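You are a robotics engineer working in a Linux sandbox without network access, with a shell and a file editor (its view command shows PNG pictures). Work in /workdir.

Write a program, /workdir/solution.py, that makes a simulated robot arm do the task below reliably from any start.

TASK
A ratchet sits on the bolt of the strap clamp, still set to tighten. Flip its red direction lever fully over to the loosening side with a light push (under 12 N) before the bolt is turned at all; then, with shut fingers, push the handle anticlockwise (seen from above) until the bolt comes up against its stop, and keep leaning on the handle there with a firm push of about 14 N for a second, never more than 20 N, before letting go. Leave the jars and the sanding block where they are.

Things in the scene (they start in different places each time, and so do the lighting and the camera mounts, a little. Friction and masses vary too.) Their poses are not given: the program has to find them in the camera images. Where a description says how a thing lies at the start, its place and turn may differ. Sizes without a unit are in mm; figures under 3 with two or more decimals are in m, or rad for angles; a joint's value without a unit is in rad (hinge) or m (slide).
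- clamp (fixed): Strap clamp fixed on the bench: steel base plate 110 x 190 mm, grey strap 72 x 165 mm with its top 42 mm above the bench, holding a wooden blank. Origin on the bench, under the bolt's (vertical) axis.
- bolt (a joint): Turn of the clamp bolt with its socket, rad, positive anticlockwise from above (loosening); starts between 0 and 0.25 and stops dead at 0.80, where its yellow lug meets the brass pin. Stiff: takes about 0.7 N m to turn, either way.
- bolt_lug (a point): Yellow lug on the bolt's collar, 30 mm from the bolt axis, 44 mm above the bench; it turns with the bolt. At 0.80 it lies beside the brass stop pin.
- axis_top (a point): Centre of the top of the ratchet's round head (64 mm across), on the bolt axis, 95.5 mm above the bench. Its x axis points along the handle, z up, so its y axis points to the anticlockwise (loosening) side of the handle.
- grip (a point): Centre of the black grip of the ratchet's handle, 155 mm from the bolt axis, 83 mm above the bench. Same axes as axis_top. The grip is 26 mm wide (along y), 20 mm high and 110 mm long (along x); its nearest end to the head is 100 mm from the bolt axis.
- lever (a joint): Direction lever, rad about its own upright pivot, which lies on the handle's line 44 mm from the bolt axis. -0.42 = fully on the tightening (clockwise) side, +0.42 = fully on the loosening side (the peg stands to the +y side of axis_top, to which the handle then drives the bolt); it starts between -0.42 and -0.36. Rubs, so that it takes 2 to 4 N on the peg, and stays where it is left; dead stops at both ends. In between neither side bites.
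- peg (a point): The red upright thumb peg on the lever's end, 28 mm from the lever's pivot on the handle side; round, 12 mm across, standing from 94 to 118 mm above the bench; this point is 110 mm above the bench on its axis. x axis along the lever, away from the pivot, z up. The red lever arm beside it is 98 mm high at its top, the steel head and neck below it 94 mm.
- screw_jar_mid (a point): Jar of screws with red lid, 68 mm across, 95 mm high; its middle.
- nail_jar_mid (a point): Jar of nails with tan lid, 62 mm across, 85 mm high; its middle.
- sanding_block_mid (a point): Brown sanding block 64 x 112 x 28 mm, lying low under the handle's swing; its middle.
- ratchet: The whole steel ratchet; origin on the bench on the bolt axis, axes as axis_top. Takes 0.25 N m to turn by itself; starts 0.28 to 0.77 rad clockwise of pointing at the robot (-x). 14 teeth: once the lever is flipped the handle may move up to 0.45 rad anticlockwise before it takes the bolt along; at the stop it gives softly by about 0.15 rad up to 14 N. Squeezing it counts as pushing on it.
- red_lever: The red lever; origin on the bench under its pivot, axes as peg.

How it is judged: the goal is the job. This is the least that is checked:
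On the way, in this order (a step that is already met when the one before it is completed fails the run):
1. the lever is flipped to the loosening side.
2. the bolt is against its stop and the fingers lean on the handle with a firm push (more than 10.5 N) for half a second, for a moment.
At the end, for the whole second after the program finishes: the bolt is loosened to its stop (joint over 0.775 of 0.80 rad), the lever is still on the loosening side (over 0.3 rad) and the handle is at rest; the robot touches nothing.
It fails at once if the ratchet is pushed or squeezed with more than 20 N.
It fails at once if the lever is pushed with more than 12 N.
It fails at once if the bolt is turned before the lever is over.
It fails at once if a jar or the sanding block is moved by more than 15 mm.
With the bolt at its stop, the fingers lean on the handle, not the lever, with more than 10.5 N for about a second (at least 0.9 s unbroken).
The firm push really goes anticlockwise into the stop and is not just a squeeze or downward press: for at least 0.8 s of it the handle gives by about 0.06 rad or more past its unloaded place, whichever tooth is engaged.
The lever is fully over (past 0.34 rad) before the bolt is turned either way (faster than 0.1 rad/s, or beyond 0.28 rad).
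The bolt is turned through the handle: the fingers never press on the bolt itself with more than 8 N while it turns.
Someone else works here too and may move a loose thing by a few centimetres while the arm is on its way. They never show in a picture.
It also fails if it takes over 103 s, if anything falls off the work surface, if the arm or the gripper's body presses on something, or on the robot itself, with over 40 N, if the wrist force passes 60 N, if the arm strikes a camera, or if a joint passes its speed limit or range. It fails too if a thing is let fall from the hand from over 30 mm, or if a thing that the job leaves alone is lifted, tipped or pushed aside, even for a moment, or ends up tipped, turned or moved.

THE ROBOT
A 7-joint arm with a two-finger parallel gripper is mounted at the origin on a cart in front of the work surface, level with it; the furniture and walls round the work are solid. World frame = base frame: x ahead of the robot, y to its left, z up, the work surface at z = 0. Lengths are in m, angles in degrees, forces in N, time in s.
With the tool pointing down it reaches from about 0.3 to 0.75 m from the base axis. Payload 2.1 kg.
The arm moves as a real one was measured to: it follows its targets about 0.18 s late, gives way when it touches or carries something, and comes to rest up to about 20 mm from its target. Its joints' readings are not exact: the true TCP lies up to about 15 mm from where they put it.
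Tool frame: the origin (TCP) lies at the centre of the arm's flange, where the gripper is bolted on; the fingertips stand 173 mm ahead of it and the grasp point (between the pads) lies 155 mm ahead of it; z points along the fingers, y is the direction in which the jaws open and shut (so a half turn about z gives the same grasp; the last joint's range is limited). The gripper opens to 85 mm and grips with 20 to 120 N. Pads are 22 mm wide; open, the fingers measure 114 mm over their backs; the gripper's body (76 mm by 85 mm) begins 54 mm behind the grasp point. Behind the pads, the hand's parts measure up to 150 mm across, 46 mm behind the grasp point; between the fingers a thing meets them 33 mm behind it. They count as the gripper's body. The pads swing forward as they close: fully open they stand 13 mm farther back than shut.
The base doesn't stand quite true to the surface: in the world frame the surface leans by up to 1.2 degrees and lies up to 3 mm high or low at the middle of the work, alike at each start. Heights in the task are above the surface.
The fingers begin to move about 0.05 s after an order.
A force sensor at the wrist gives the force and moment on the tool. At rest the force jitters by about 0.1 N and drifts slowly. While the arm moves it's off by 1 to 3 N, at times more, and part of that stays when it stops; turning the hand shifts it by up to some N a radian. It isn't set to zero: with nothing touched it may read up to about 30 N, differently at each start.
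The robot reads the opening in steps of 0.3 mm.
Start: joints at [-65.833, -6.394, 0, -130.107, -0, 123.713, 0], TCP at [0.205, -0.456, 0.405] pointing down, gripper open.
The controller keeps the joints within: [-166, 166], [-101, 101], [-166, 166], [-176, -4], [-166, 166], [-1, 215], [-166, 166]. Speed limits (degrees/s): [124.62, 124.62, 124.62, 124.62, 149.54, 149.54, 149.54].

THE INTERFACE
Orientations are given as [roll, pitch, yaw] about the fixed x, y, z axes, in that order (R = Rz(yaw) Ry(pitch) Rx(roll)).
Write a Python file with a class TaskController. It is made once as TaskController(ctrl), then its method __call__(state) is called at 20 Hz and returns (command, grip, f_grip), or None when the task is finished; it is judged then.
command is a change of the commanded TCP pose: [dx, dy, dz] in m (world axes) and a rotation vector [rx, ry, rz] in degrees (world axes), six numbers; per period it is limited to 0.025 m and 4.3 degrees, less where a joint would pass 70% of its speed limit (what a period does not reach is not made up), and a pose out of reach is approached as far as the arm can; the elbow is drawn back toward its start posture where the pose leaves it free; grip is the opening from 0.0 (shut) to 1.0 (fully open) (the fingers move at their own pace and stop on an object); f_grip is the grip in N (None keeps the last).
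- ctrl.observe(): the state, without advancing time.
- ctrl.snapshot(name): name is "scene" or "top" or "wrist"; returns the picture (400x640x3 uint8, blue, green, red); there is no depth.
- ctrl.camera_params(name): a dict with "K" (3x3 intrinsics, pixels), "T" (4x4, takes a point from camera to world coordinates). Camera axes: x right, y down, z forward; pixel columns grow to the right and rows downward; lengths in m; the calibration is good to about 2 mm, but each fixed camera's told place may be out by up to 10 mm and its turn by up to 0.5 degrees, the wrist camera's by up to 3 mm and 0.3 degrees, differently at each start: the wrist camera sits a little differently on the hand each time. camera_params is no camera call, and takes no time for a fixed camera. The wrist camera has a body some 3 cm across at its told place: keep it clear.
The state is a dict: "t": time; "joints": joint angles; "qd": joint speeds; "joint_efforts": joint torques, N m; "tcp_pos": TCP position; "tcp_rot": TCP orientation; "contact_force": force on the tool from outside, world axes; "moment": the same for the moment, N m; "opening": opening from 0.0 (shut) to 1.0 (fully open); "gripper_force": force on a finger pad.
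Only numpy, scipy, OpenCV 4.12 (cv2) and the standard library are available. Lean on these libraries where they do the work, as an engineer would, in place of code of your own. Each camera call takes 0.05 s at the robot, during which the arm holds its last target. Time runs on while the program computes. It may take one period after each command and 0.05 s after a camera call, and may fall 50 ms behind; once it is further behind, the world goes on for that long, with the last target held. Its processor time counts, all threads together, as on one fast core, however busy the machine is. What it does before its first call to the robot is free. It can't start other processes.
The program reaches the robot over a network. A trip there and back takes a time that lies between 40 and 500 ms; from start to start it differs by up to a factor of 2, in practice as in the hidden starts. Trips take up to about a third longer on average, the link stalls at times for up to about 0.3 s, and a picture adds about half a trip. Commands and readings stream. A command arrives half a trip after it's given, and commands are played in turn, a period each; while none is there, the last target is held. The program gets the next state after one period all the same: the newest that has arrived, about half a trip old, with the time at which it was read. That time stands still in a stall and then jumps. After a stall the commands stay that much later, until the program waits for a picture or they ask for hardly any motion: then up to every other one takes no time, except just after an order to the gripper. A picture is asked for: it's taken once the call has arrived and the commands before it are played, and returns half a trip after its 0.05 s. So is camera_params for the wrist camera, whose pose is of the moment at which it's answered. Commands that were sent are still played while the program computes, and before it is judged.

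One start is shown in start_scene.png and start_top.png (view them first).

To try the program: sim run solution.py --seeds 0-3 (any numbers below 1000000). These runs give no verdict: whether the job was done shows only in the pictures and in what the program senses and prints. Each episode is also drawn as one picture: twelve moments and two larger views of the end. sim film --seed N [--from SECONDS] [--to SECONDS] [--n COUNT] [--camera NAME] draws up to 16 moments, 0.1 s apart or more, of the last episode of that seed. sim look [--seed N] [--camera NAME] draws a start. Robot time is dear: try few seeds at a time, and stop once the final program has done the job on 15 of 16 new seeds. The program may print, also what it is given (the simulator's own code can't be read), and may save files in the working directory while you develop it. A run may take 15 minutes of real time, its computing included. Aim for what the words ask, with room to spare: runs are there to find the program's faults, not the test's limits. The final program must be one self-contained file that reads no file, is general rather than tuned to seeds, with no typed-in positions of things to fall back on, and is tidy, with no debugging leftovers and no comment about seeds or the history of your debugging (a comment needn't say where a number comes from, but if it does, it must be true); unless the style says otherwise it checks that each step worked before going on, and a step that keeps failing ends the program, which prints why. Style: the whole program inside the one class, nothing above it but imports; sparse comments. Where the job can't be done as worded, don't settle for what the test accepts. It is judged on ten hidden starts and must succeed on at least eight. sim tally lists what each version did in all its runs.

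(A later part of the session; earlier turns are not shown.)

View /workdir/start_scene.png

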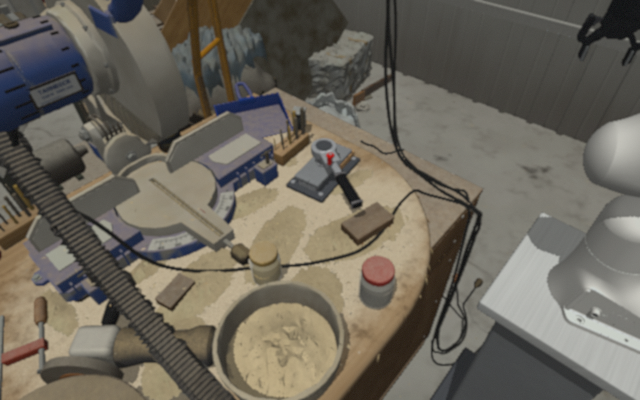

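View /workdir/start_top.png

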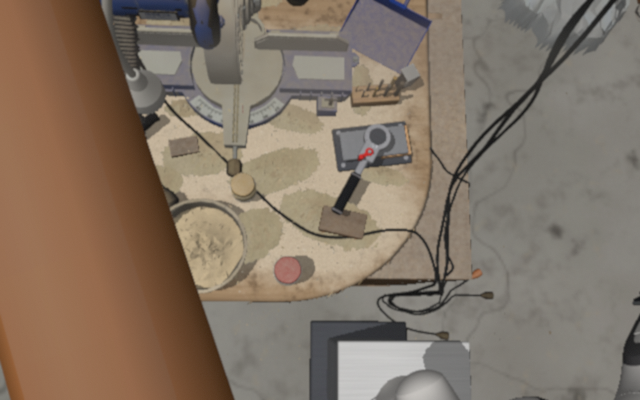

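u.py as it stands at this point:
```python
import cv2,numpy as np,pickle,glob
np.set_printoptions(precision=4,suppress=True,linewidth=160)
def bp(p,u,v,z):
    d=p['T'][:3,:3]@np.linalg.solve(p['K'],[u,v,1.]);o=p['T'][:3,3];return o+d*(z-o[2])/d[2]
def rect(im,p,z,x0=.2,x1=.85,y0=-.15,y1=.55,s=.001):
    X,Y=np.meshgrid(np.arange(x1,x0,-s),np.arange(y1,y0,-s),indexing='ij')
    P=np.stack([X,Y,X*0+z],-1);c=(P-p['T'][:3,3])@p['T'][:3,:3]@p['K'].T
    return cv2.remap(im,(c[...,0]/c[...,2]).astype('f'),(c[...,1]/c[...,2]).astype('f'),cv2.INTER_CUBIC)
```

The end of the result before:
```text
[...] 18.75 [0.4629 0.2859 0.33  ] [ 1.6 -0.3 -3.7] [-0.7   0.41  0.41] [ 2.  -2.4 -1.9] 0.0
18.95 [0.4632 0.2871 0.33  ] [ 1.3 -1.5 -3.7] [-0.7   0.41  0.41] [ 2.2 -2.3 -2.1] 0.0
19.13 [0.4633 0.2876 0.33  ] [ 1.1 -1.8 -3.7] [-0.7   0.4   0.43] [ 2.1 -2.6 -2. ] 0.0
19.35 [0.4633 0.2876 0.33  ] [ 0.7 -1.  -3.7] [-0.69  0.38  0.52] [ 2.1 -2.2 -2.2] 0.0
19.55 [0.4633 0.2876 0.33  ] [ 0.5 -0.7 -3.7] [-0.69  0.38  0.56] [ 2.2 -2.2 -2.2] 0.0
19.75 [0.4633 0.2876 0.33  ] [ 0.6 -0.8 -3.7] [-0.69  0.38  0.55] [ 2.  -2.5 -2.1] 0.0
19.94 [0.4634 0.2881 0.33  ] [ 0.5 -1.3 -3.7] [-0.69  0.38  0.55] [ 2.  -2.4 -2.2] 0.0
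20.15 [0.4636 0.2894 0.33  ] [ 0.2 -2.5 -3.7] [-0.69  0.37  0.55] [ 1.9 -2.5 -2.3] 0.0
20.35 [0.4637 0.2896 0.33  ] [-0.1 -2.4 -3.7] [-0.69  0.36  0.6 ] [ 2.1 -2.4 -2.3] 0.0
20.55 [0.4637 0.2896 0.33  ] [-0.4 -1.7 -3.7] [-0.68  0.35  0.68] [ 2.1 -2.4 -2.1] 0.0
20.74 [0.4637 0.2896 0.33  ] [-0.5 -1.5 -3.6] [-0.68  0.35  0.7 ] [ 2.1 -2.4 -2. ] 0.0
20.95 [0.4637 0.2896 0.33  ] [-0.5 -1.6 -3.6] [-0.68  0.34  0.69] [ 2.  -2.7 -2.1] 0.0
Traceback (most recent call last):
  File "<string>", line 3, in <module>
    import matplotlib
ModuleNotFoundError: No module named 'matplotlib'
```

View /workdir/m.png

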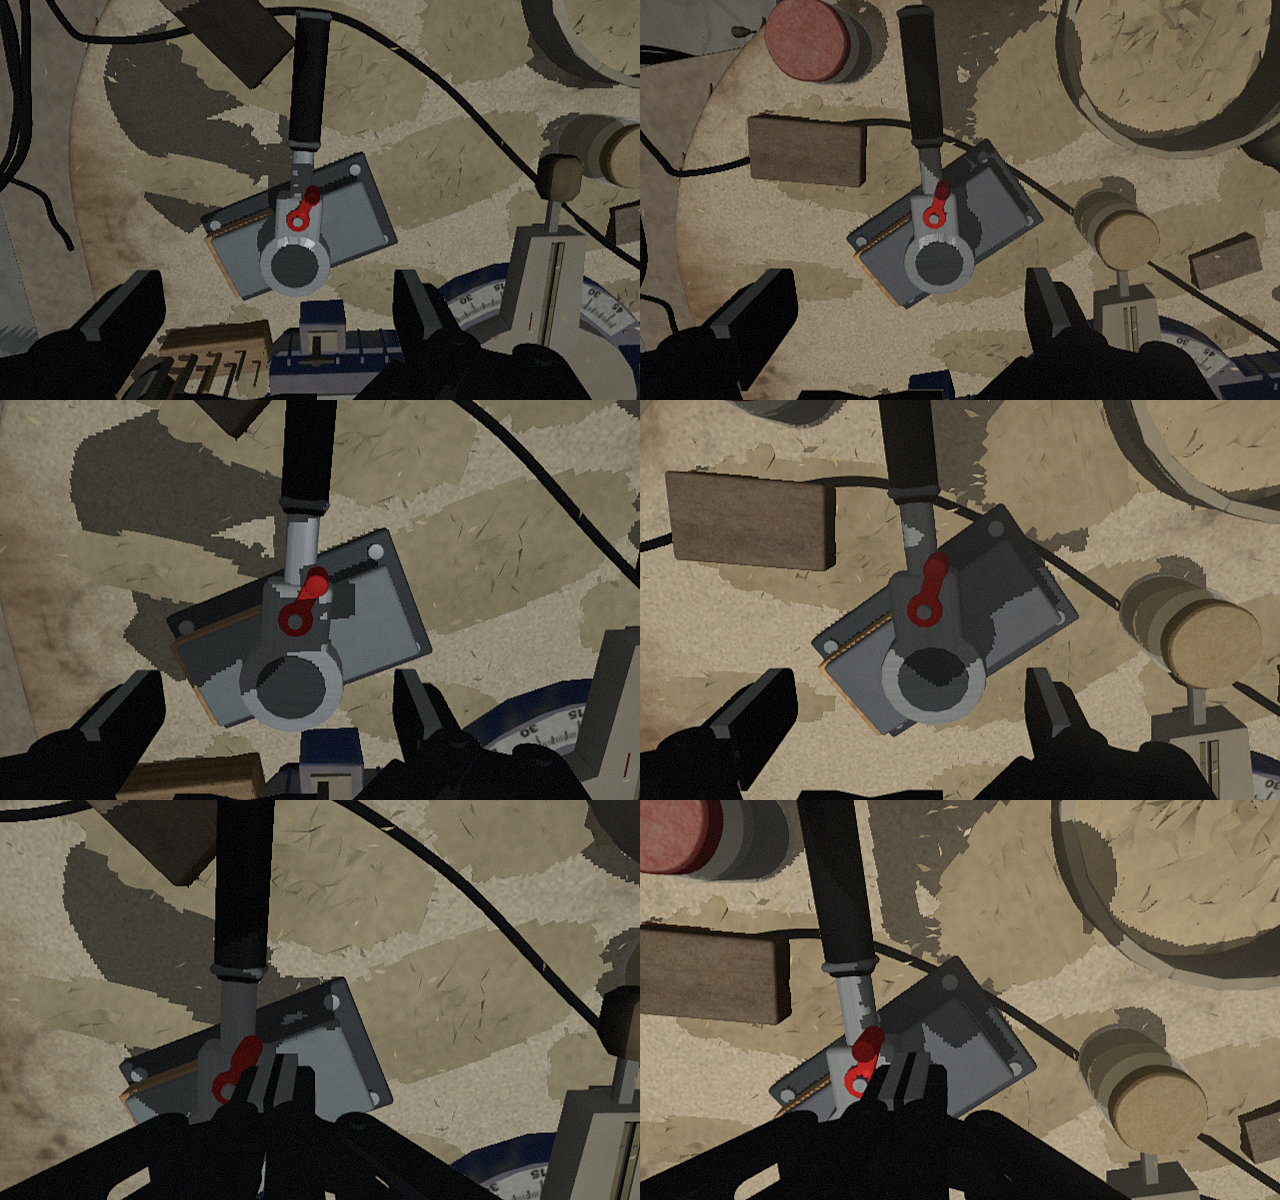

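```bash
cd /workdir; python3 -c "
from u import *
r=[]
for f in sorted(glob.glob('d/p1*')):
    log,pics=pickle.load(open(f,'rb'));w=[p[1] for p in pics if p[0]=='wrist']
    g=lambda im:cv2.resize((255*(im/255.)**.55).astype('u1'),None,fx=3,fy=3,interpolation=cv2.INTER_CUBIC)
    r.append(np.hstack([g(w[0][0:340,240:350]),g(w[1][0:340,225:355]),g(w[2][0:340,170:330])]))
cv2.imwrite('m.png',r[0]);cv2.imwrite('m2.png',r[1])"
```

View /workdir/m.png

View /workdir/m2.png

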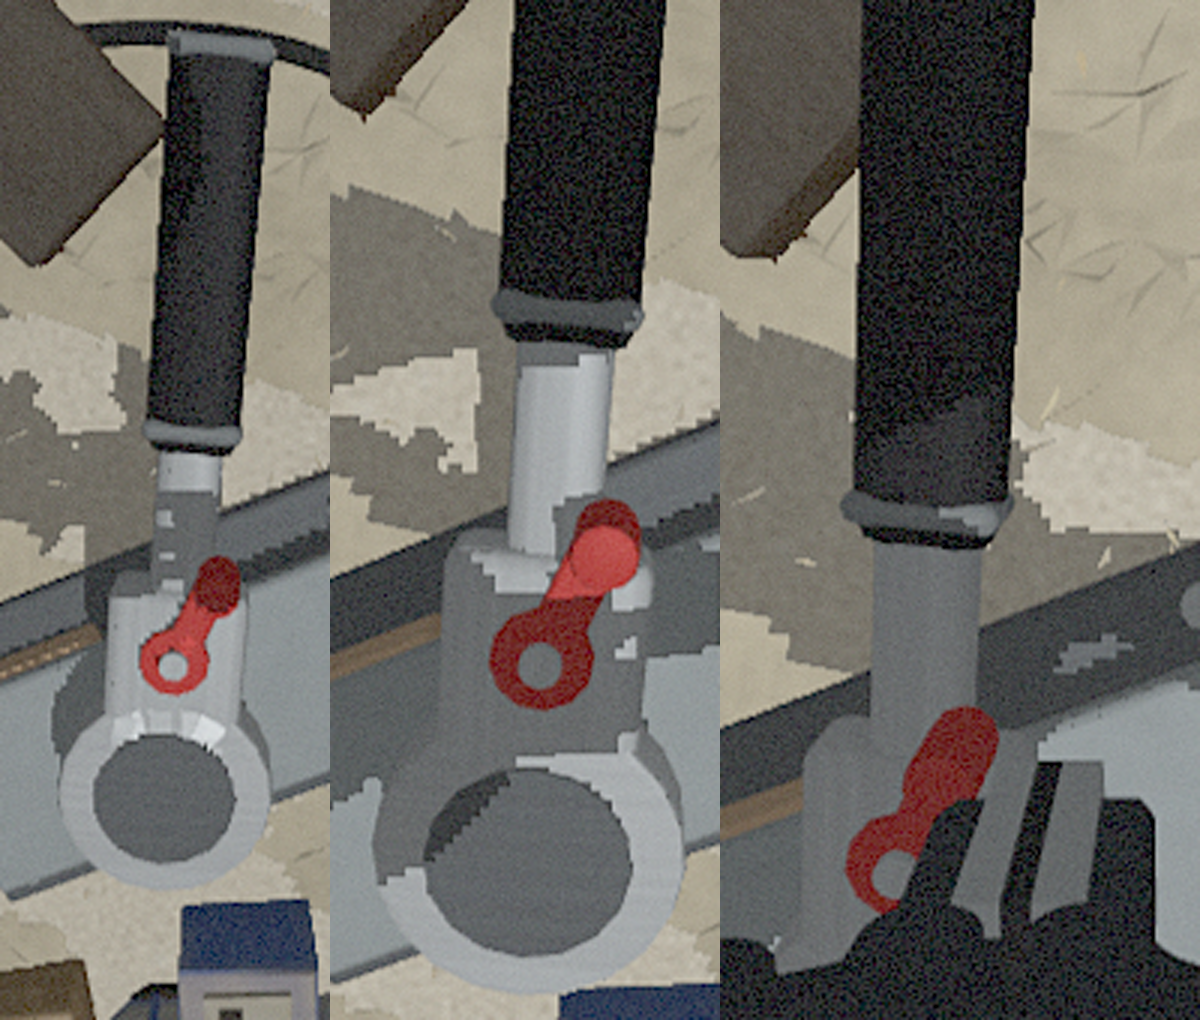

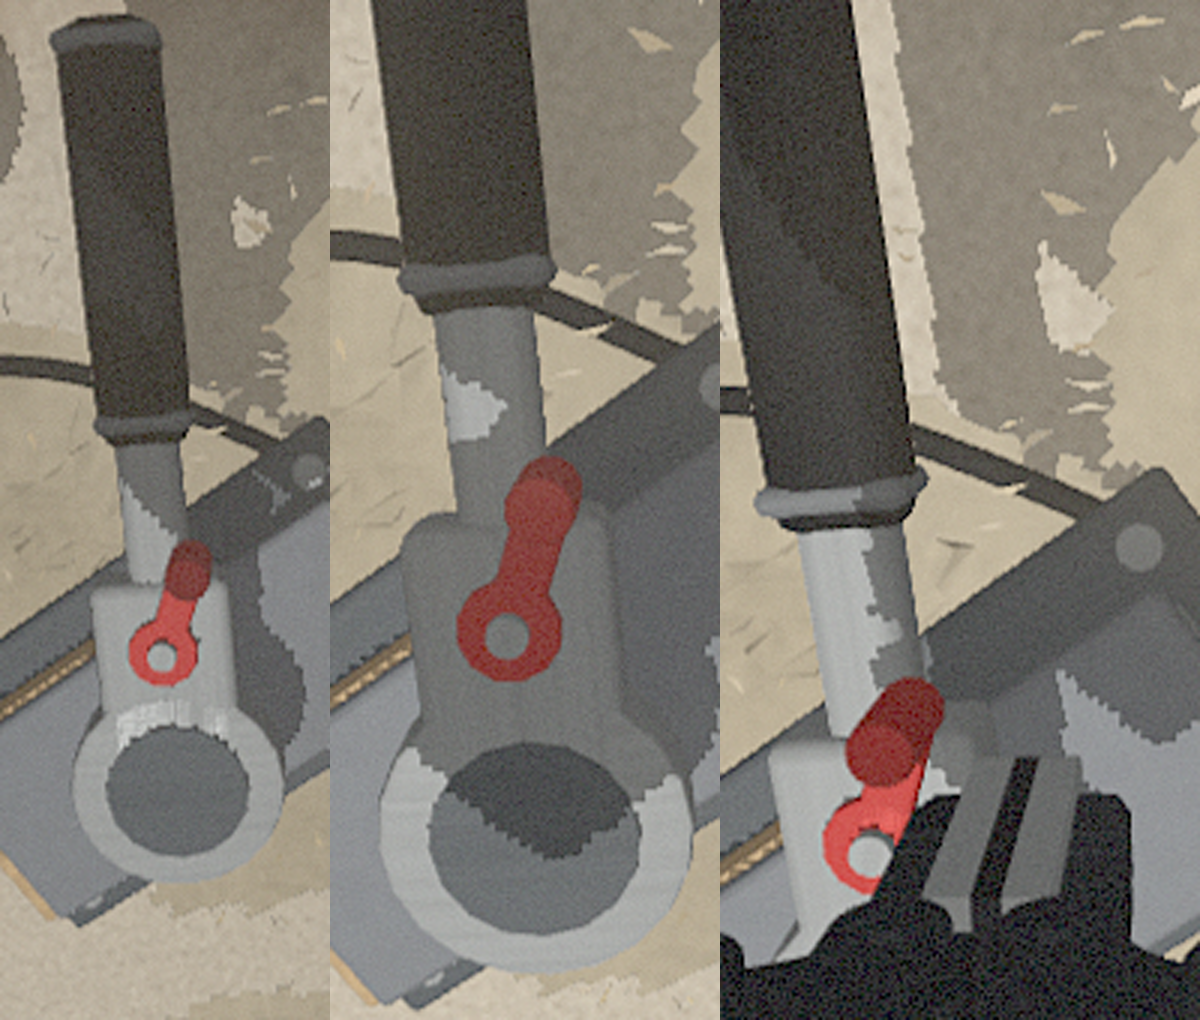

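```bash
cd /workdir; cat > v1.py <<'E'
from u import *
from scipy.optimize import least_squares
from scipy.ndimage import map_coordinates
def proj(cam,P):
    c=(P-cam['T'][:3,3])@cam['T'][:3,:3]@cam['K'].T;return c[...,:2]/c[...,2:]
def samp(ch,uv):
    return map_coordinates(ch,[uv[...,1],uv[...,0]],order=1,cval=np.nan)
def chans(im):
    f=cv2.GaussianBlur(im.astype('f'),(0,0),.7)
    return np.log(f.mean(2)+6),np.clip((f[...,2]-f[...,:2].max(2))/(f[...,2]+10),0,.5)
def model(q,cam):
    x,y,z,a,l,rd,rh,wa,gr,c0,c1,zh=q
    R=np.array([[np.cos(a),-np.sin(a),0],[np.sin(a),np.cos(a),0],[0,0,1]]);O=np.array([x,y,z]);eye=(cam['T'][:3,3]-O)@R
    ring=lambda t:np.c_[np.cos(t),np.sin(t),0*t]
    out=[]
    n=ring(np.linspace(0,2*np.pi,32,endpoint=False));out.append((rd*n+[0,0,.0955],n,0))
    n=ring(l+np.linspace(1,2*np.pi-1,14));out.append((rh*n+[.044,0,zh],n,1))
    peg=np.array([.044+.028*np.cos(l),.028*np.sin(l),0]);n=ring(l+np.linspace(-1.7,1.7,14));p=peg+.006*n
    p[:,2]=np.where(((peg-eye)*n).sum(1)>0,.118,.094);out.append((p,n,1))
    r=np.linspace(.115,.195,14)
    for s in (-1,1):
        d=np.array([s*.013-eye[1],.083-eye[2]]);m=s*np.array([-d[1],d[0]])/np.hypot(*d)
        e=np.sign(m)*[.013-gr,.010-gr]+gr*m
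        out.append((np.c_[r,0*r+e[0],0*r+.083+e[1]],np.tile([0,s,0],(14,1)),0))
    w=np.linspace(-.006,.006,5)
    for c,s in((c0,-1),(c1,1)): out.append((np.c_[0*w+c,w,0*w+.093],np.tile([s,0,0],(5,1)),0))
    return np.vstack([o[0] for o in out])@R.T+O,np.vstack([o[1] for o in out])@R.T,np.concatenate([[o[2]]*len(o[0]) for o in out])
def fit(views,q,free):
    q=np.array(q,float);ch=[chans(im) for im,_ in views]
    for reach in (.005,.003,.002,.0015):
        obs=[]
        for (im,cam),(g,red) in zip(views,ch):
            P,N,k=model(q,cam);s=np.linspace(-reach,reach,25)
            uv=proj(cam,P[:,None]+s[:,None]*N[:,None]);dl=proj(cam,P[:,None]+(s[:,None]+.0006)*N[:,None])-uv
            d=np.where(k[:,None]==0,samp(g,uv+dl)-samp(g,uv-dl),samp(red,uv-dl)-samp(red,uv+dl));d=np.nan_to_num(d)
            i=d.argmax(1);j=np.arange(len(i));ok=(d[j,i]>.08)&(i>0)&(i<24)
            t=proj(cam,P+.001*np.cross(N,[0,0,1]))-proj(cam,P);nn=t[:,::-1]*[1,-1];nn/=np.linalg.norm(nn,axis=1)[:,None]
            obs.append((uv[j,i],nn,ok))
        def res(v):
            w=q.copy();w[free]=v
            return np.concatenate([((proj(cam,model(w,cam)[0])-uv)*nn).sum(1)[ok] for (_,cam),(uv,nn,ok) in zip(views,obs)])
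        r=least_squares(res,q[free],loss='cauchy',f_scale=reach*400,x_scale=np.array([.001,.001,.001,.01,.03]+[.001]*7)[free]);q[free]=r.x
    return q,r.fun,obs
if __name__=='__main__':
  rows=[]
  for f in sorted(glob.glob('d/p1*')):
    log,pics=pickle.load(open(f,'rb'));w=[(p[1],p[2]) for p in pics if p[0]=='wrist']
    h,e={'1008':((295,264),(313,20)),'1187':((299,263),(276,15))}[f[-7:-3]]
    H=bp(w[0][1],*h,.0955);E=bp(w[0][1],*e,.093)
    q=[H[0],H[1],0,np.arctan2(*(E-H)[1::-1]),-.4,.022,.010,.005,.005,.108,.202,.098]
    q,r,o=fit(w[:1],q,[0,1,2,3,4]);print(q,np.median(abs(r)),len(r))
    q,r,o=fit(w[:2],q,[0,1,2,3,4]);print(q,np.median(abs(r)),len(r))
    q,r,o=fit(w[:2],q,[0,1,2,3,4,5,6,8,9,10,11]);print(q,np.median(abs(r)),len(r))
    for v in w[:3]:
        q1,r,o=fit([v],q,[0,1,2,3,4]);print('  ',q1[:5],np.median(abs(r)),len(r))
    row=[]
    for im,cam in w[:3]:
        b=cv2.resize((255*(im/255.)**.55).astype('u1'),None,fx=3,fy=3)
        for p in proj(cam,model(q,cam)[0]): cv2.circle(b,tuple(int(round(c*3+1)) for c in p),1,(0,255,0),-1)
        row.append(b[:1000,600:1080])
    rows.append(np.hstack(row))
  cv2.imwrite('m.png',rows[0])
E
python3 v1.py
```

View /workdir/m.png

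```text
[ 0.6267  0.1625  0.0027  3.0086 -0.3861  0.022   0.01    0.005   0.005   0.108   0.202   0.098 ] 0.4716942336785225 91
[ 0.63    0.1638 -0.0025  3.0194 -0.3294  0.022   0.01    0.005   0.005   0.108   0.202   0.098 ] 0.6950335291185776 138
[ 0.6276  0.1646  0.002   3.0236 -0.3524  0.0215  0.0106  0.005   0.0217  0.1055  0.1996  0.0933] 0.42604524591089976 142
   [ 0.6275  0.1624  0.003   3.0105 -0.3758] 0.318302639097769 97
   [ 0.6272  0.1646  0.0026  3.0111 -0.349 ] 0.34222750650583866 77
   [ 0.6261  0.1644  0.0033  3.0291 -0.4498] 0.8974516854697786 68
[ 0.5344  0.2349  0.0011  3.0259 -0.3657  0.022   0.01    0.005   0.005   0.108   0.202   0.098 ] 0.3189175666199686 84
[ 0.5352  0.2361 -0.0002  3.033  -0.3321  0.022   0.01    0.005   0.005   0.108   0.202   0.098 ] 0.5672247468370395 146
[ 0.5315  0.2376  0.0073  3.0372 -0.3819  0.021   0.0102  0.005   0.0121  0.1026  0.2013  0.0961] 0.43115784694175113 162
   [ 0.5317  0.236   0.0086  3.0274 -0.3752] 0.2893525478713749 98
   [ 0.5314  0.2377  0.0077  3.0303 -0.3663] 0.35793143082961665 79
   [ 0.5291  0.2407  0.0153  3.0263 -0.3426] 0.4545859483957339 73
```

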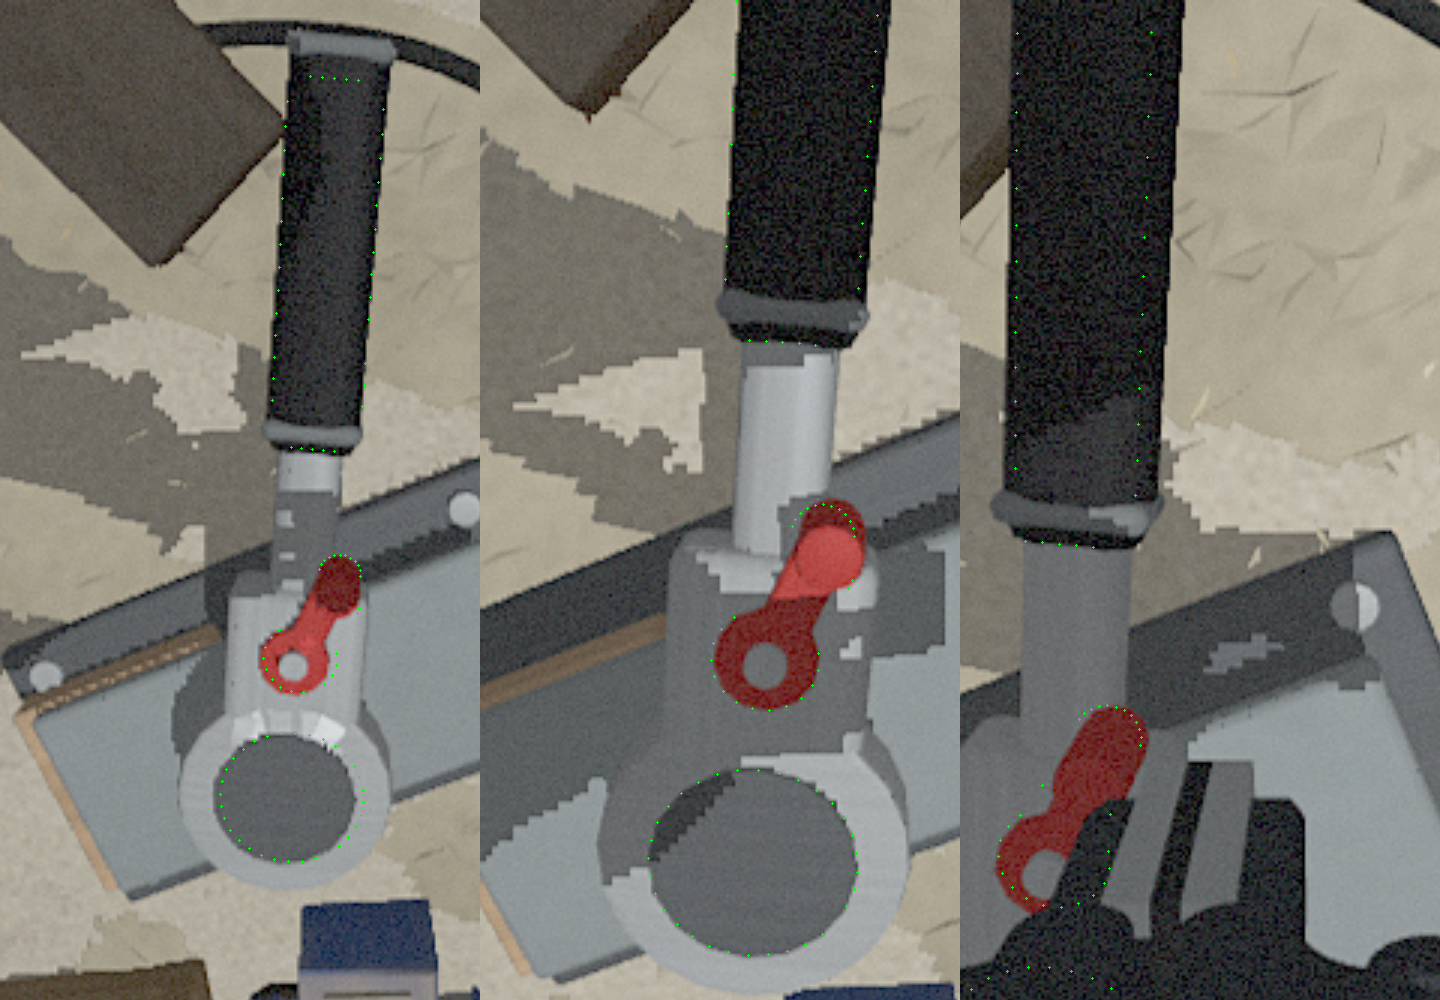

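```bash
cd /workdir; python3 -c "
from v1 import *
from scipy.spatial.transform import Rotation as Rot
r=[]
for f in sorted(glob.glob('d/p0*')):
    d=pickle.load(open(f,'rb'));im,cam=d['wrist'];st=d['st'];R=Rot.from_euler('xyz',st['tcp_rot'],degrees=True).as_matrix()
    b=cv2.resize((255*(im/255.)**.55).astype('u1'),None,fx=5,fy=5,interpolation=cv2.INTER_CUBIC)
    P=np.array([[x,y,z] for x in(-.011,.011) for y in(-.0425,.0425) for z in (.16,.1225)])@R.T+st['tcp_pos']
    for p in proj(cam,P): cv2.circle(b,tuple(int(round(c*5+2)) for c in p),3,(0,255,0),-1)
    r.append(np.hstack([b[1250:2000,250:950],b[1250:2000,1850:2500]]))
cv2.imwrite('m.png',np.vstack(r))"
```

View /workdir/m.png

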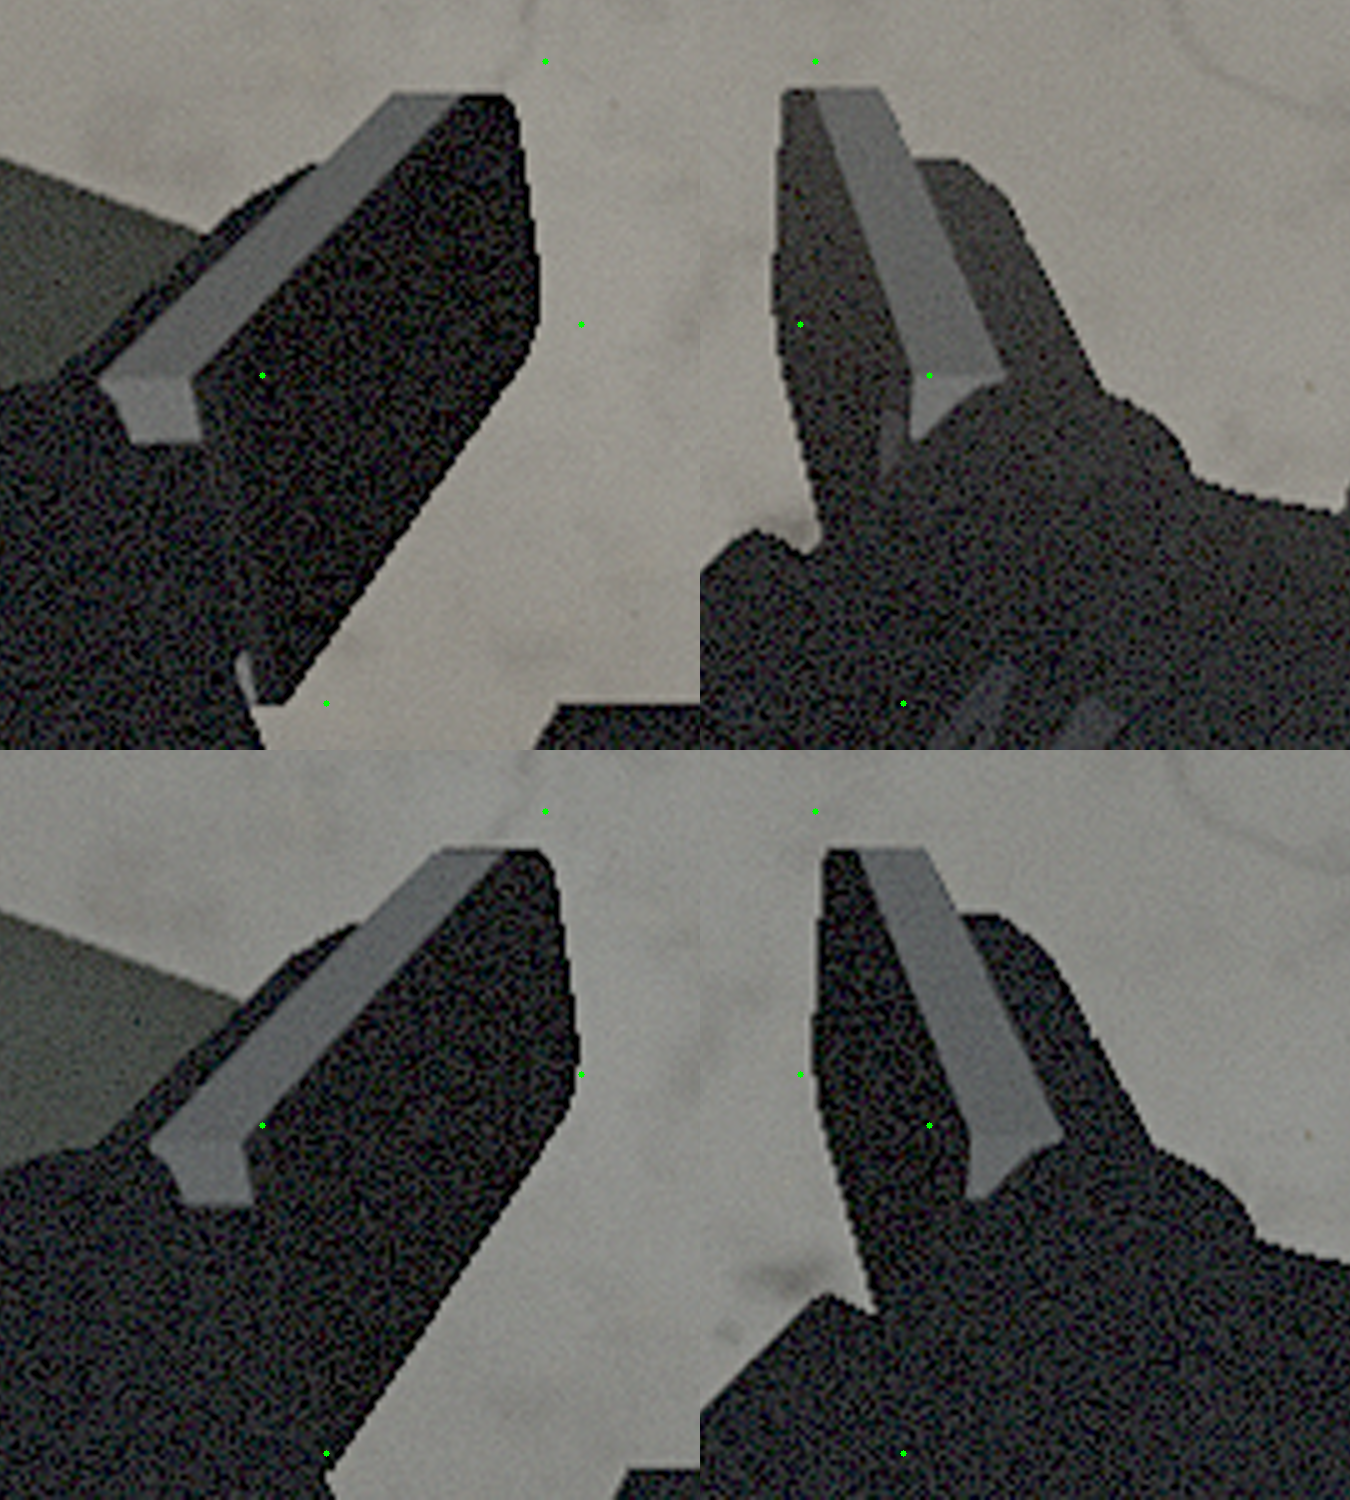

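```bash
cd /workdir; mkdir -p lk; for s in $(seq 0 23); do f=$(sim look --seed $s --camera wrist | awk '{print $2}'); mv $f lk/w$s.png; done; for s in $(seq 0 47); do f=$(sim look --seed $s --camera scene | awk '{print $2}'); mv $f lk/s$s.png; done
cat > v2.py <<'E'
from v1 import *
from scipy.spatial.transform import Rotation as Rot
d=pickle.load(open(sorted(glob.glob('d/p0*'))[0],'rb'));cam=dict(d['wrist'][1]);st=d['st'];W=np.eye(4);W[:3,:3]=Rot.from_euler('xyz',st['tcp_rot'],degrees=True).as_matrix();W[:3,3]=st['tcp_pos']
cam['T']=np.linalg.inv(W)@cam['T']
def mod(q):
    P=[];N=[]
    for s in(-1,1):
        for x in np.linspace(-.007,.007,8):P.append([x,s*.0425,q[3]]);N.append([0,-s,0])
        for z in np.linspace(.132,.152,8):P.append([.011,s*.0425,z]);N.append([0,-s,0])
        for y in np.linspace(.0435,.047,4):P.append([-.011,s*y,q[3]]);N.append([-1,0,0])
    return np.array(P)+q[:3],np.array(N,float)
Q=[]
for i in range(24):
    g,_=chans(cv2.imread(f'lk/w{i}.png'));q=np.array([0,0,0,.158]);g=np.exp(g)
    for reach in(.006,.003,.0015):
        P,N=mod(q);s=np.linspace(-reach,reach,25);uv=proj(cam,P[:,None]+s[:,None]*N[:,None]);dl=proj(cam,P[:,None]+(s[:,None]+.0004)*N[:,None])-uv
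        dd=samp(g,uv+dl)-samp(g,uv-dl);k=dd.argmax(1);u=uv[np.arange(len(k)),k]
        tg=np.tile(np.repeat([[1,0,0],[0,0,1],[0,1,0]],[8,8,4],0),(2,1));t=proj(cam,P+.001*tg)-proj(cam,P);nn=t[:,::-1]*[1,-1];nn/=np.linalg.norm(nn,axis=1)[:,None]
        r=least_squares(lambda v:((proj(cam,mod(v)[0])-u)*nn).sum(1),q,loss='cauchy',f_scale=reach*400,x_scale=.001);q=r.x
    print(i,q*1000,np.median(abs(r.fun)),abs(r.fun).max());Q.append(q)
print(np.mean(Q,0)*1000,np.std(Q,0)*1000)
E
python3 v2.py
```

```text
0 [     2.4759     -0.5774  33329.3186 -33170.2038] 0.015021532335738094 1.041376356025132
1 [     2.1226      2.3295  54280.1202 -54120.5346] 0.037600579642120886 0.7762026645591956
2 [     3.1296     -0.1378  27384.2925 -27223.6834] 0.013267798414746235 0.8745502321349673
3 [     0.6969      0.2087  15012.9169 -14854.1292] 0.046258265064993476 0.9477343426593801
4 [     0.3034      0.265   34084.2476 -33921.8688] 0.03625721214987432 0.7504710199067043
5 [  -3.7356   -0.6908 -155.048   315.9146] 0.07947938238117302 5.587385424232985
6 [  -2.2529   -1.1119 -106.9852  263.815 ] 0.31047486257490065 6.958744270693054
7 [     1.0245      1.0644  31688.3306 -31528.9402] 0.03729907977598237 0.9717565911093586
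8 [     1.7398      1.3228  60693.089  -60533.4249] 0.10700614522845256 1.413809179544963
9 [     0.9957     -0.9174  49968.8115 -49809.4477] 0.03289428370470969 0.8615401649907639
10 [     2.5791      2.2055  38176.6964 -38015.259 ] 0.6358895684065943 35.914458310752025
11 [   3.7063   -0.5295 -150.6722  312.2214] 0.5575813128821525 43.97653695832855
12 [    -0.1157      0.5221  13076.8782 -12918.7016] 0.09550015993446052 1.09282961834881
13 [   1.4961   -1.1031 -162.4136  321.8378] 0.8199784340987007 3.721567576789994
14 [   2.0452   -0.4305 -129.4282  288.6276] 0.4723356863861967 54.49951768984556
15 [     0.4402      3.0185  55896.5123 -55738.2267] 0.00798630043278846 0.8339417069282032
16 [    2.4543     0.7642  7510.2383 -7351.6829] 0.12751395432375506 0.747115922176388
17 [    -0.9544      0.7795  24713.0106 -24554.6314] 0.09685156745988806 1.0946269196374103
18 [     2.5561     -0.1361  24513.2279 -24355.1476] 0.4694988330504004 15.781698850986459
19 [     1.5542      1.8042  52657.4364 -52497.2929] 0.037416040062514595 0.6908142932894645
20 [  0.754    0.1555 -97.6213 256.538 ] 0.030752707399199213 1.070147429706355
21 [  -0.1102    0.214  -130.0131  289.625 ] 0.3019732264667164 447.9883895130315
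22 [     2.133      -0.066   18072.8501 -17911.6591] 0.12867118180279585 0.849181455974353
23 [     1.5318     -0.0014  74467.741  -74309.8998] 0.15785577427824174 3.8863518836331434
[     1.1071      0.373   25608.064  -25448.5898] [    1.6592     1.089  22644.2197 22644.2472]
```

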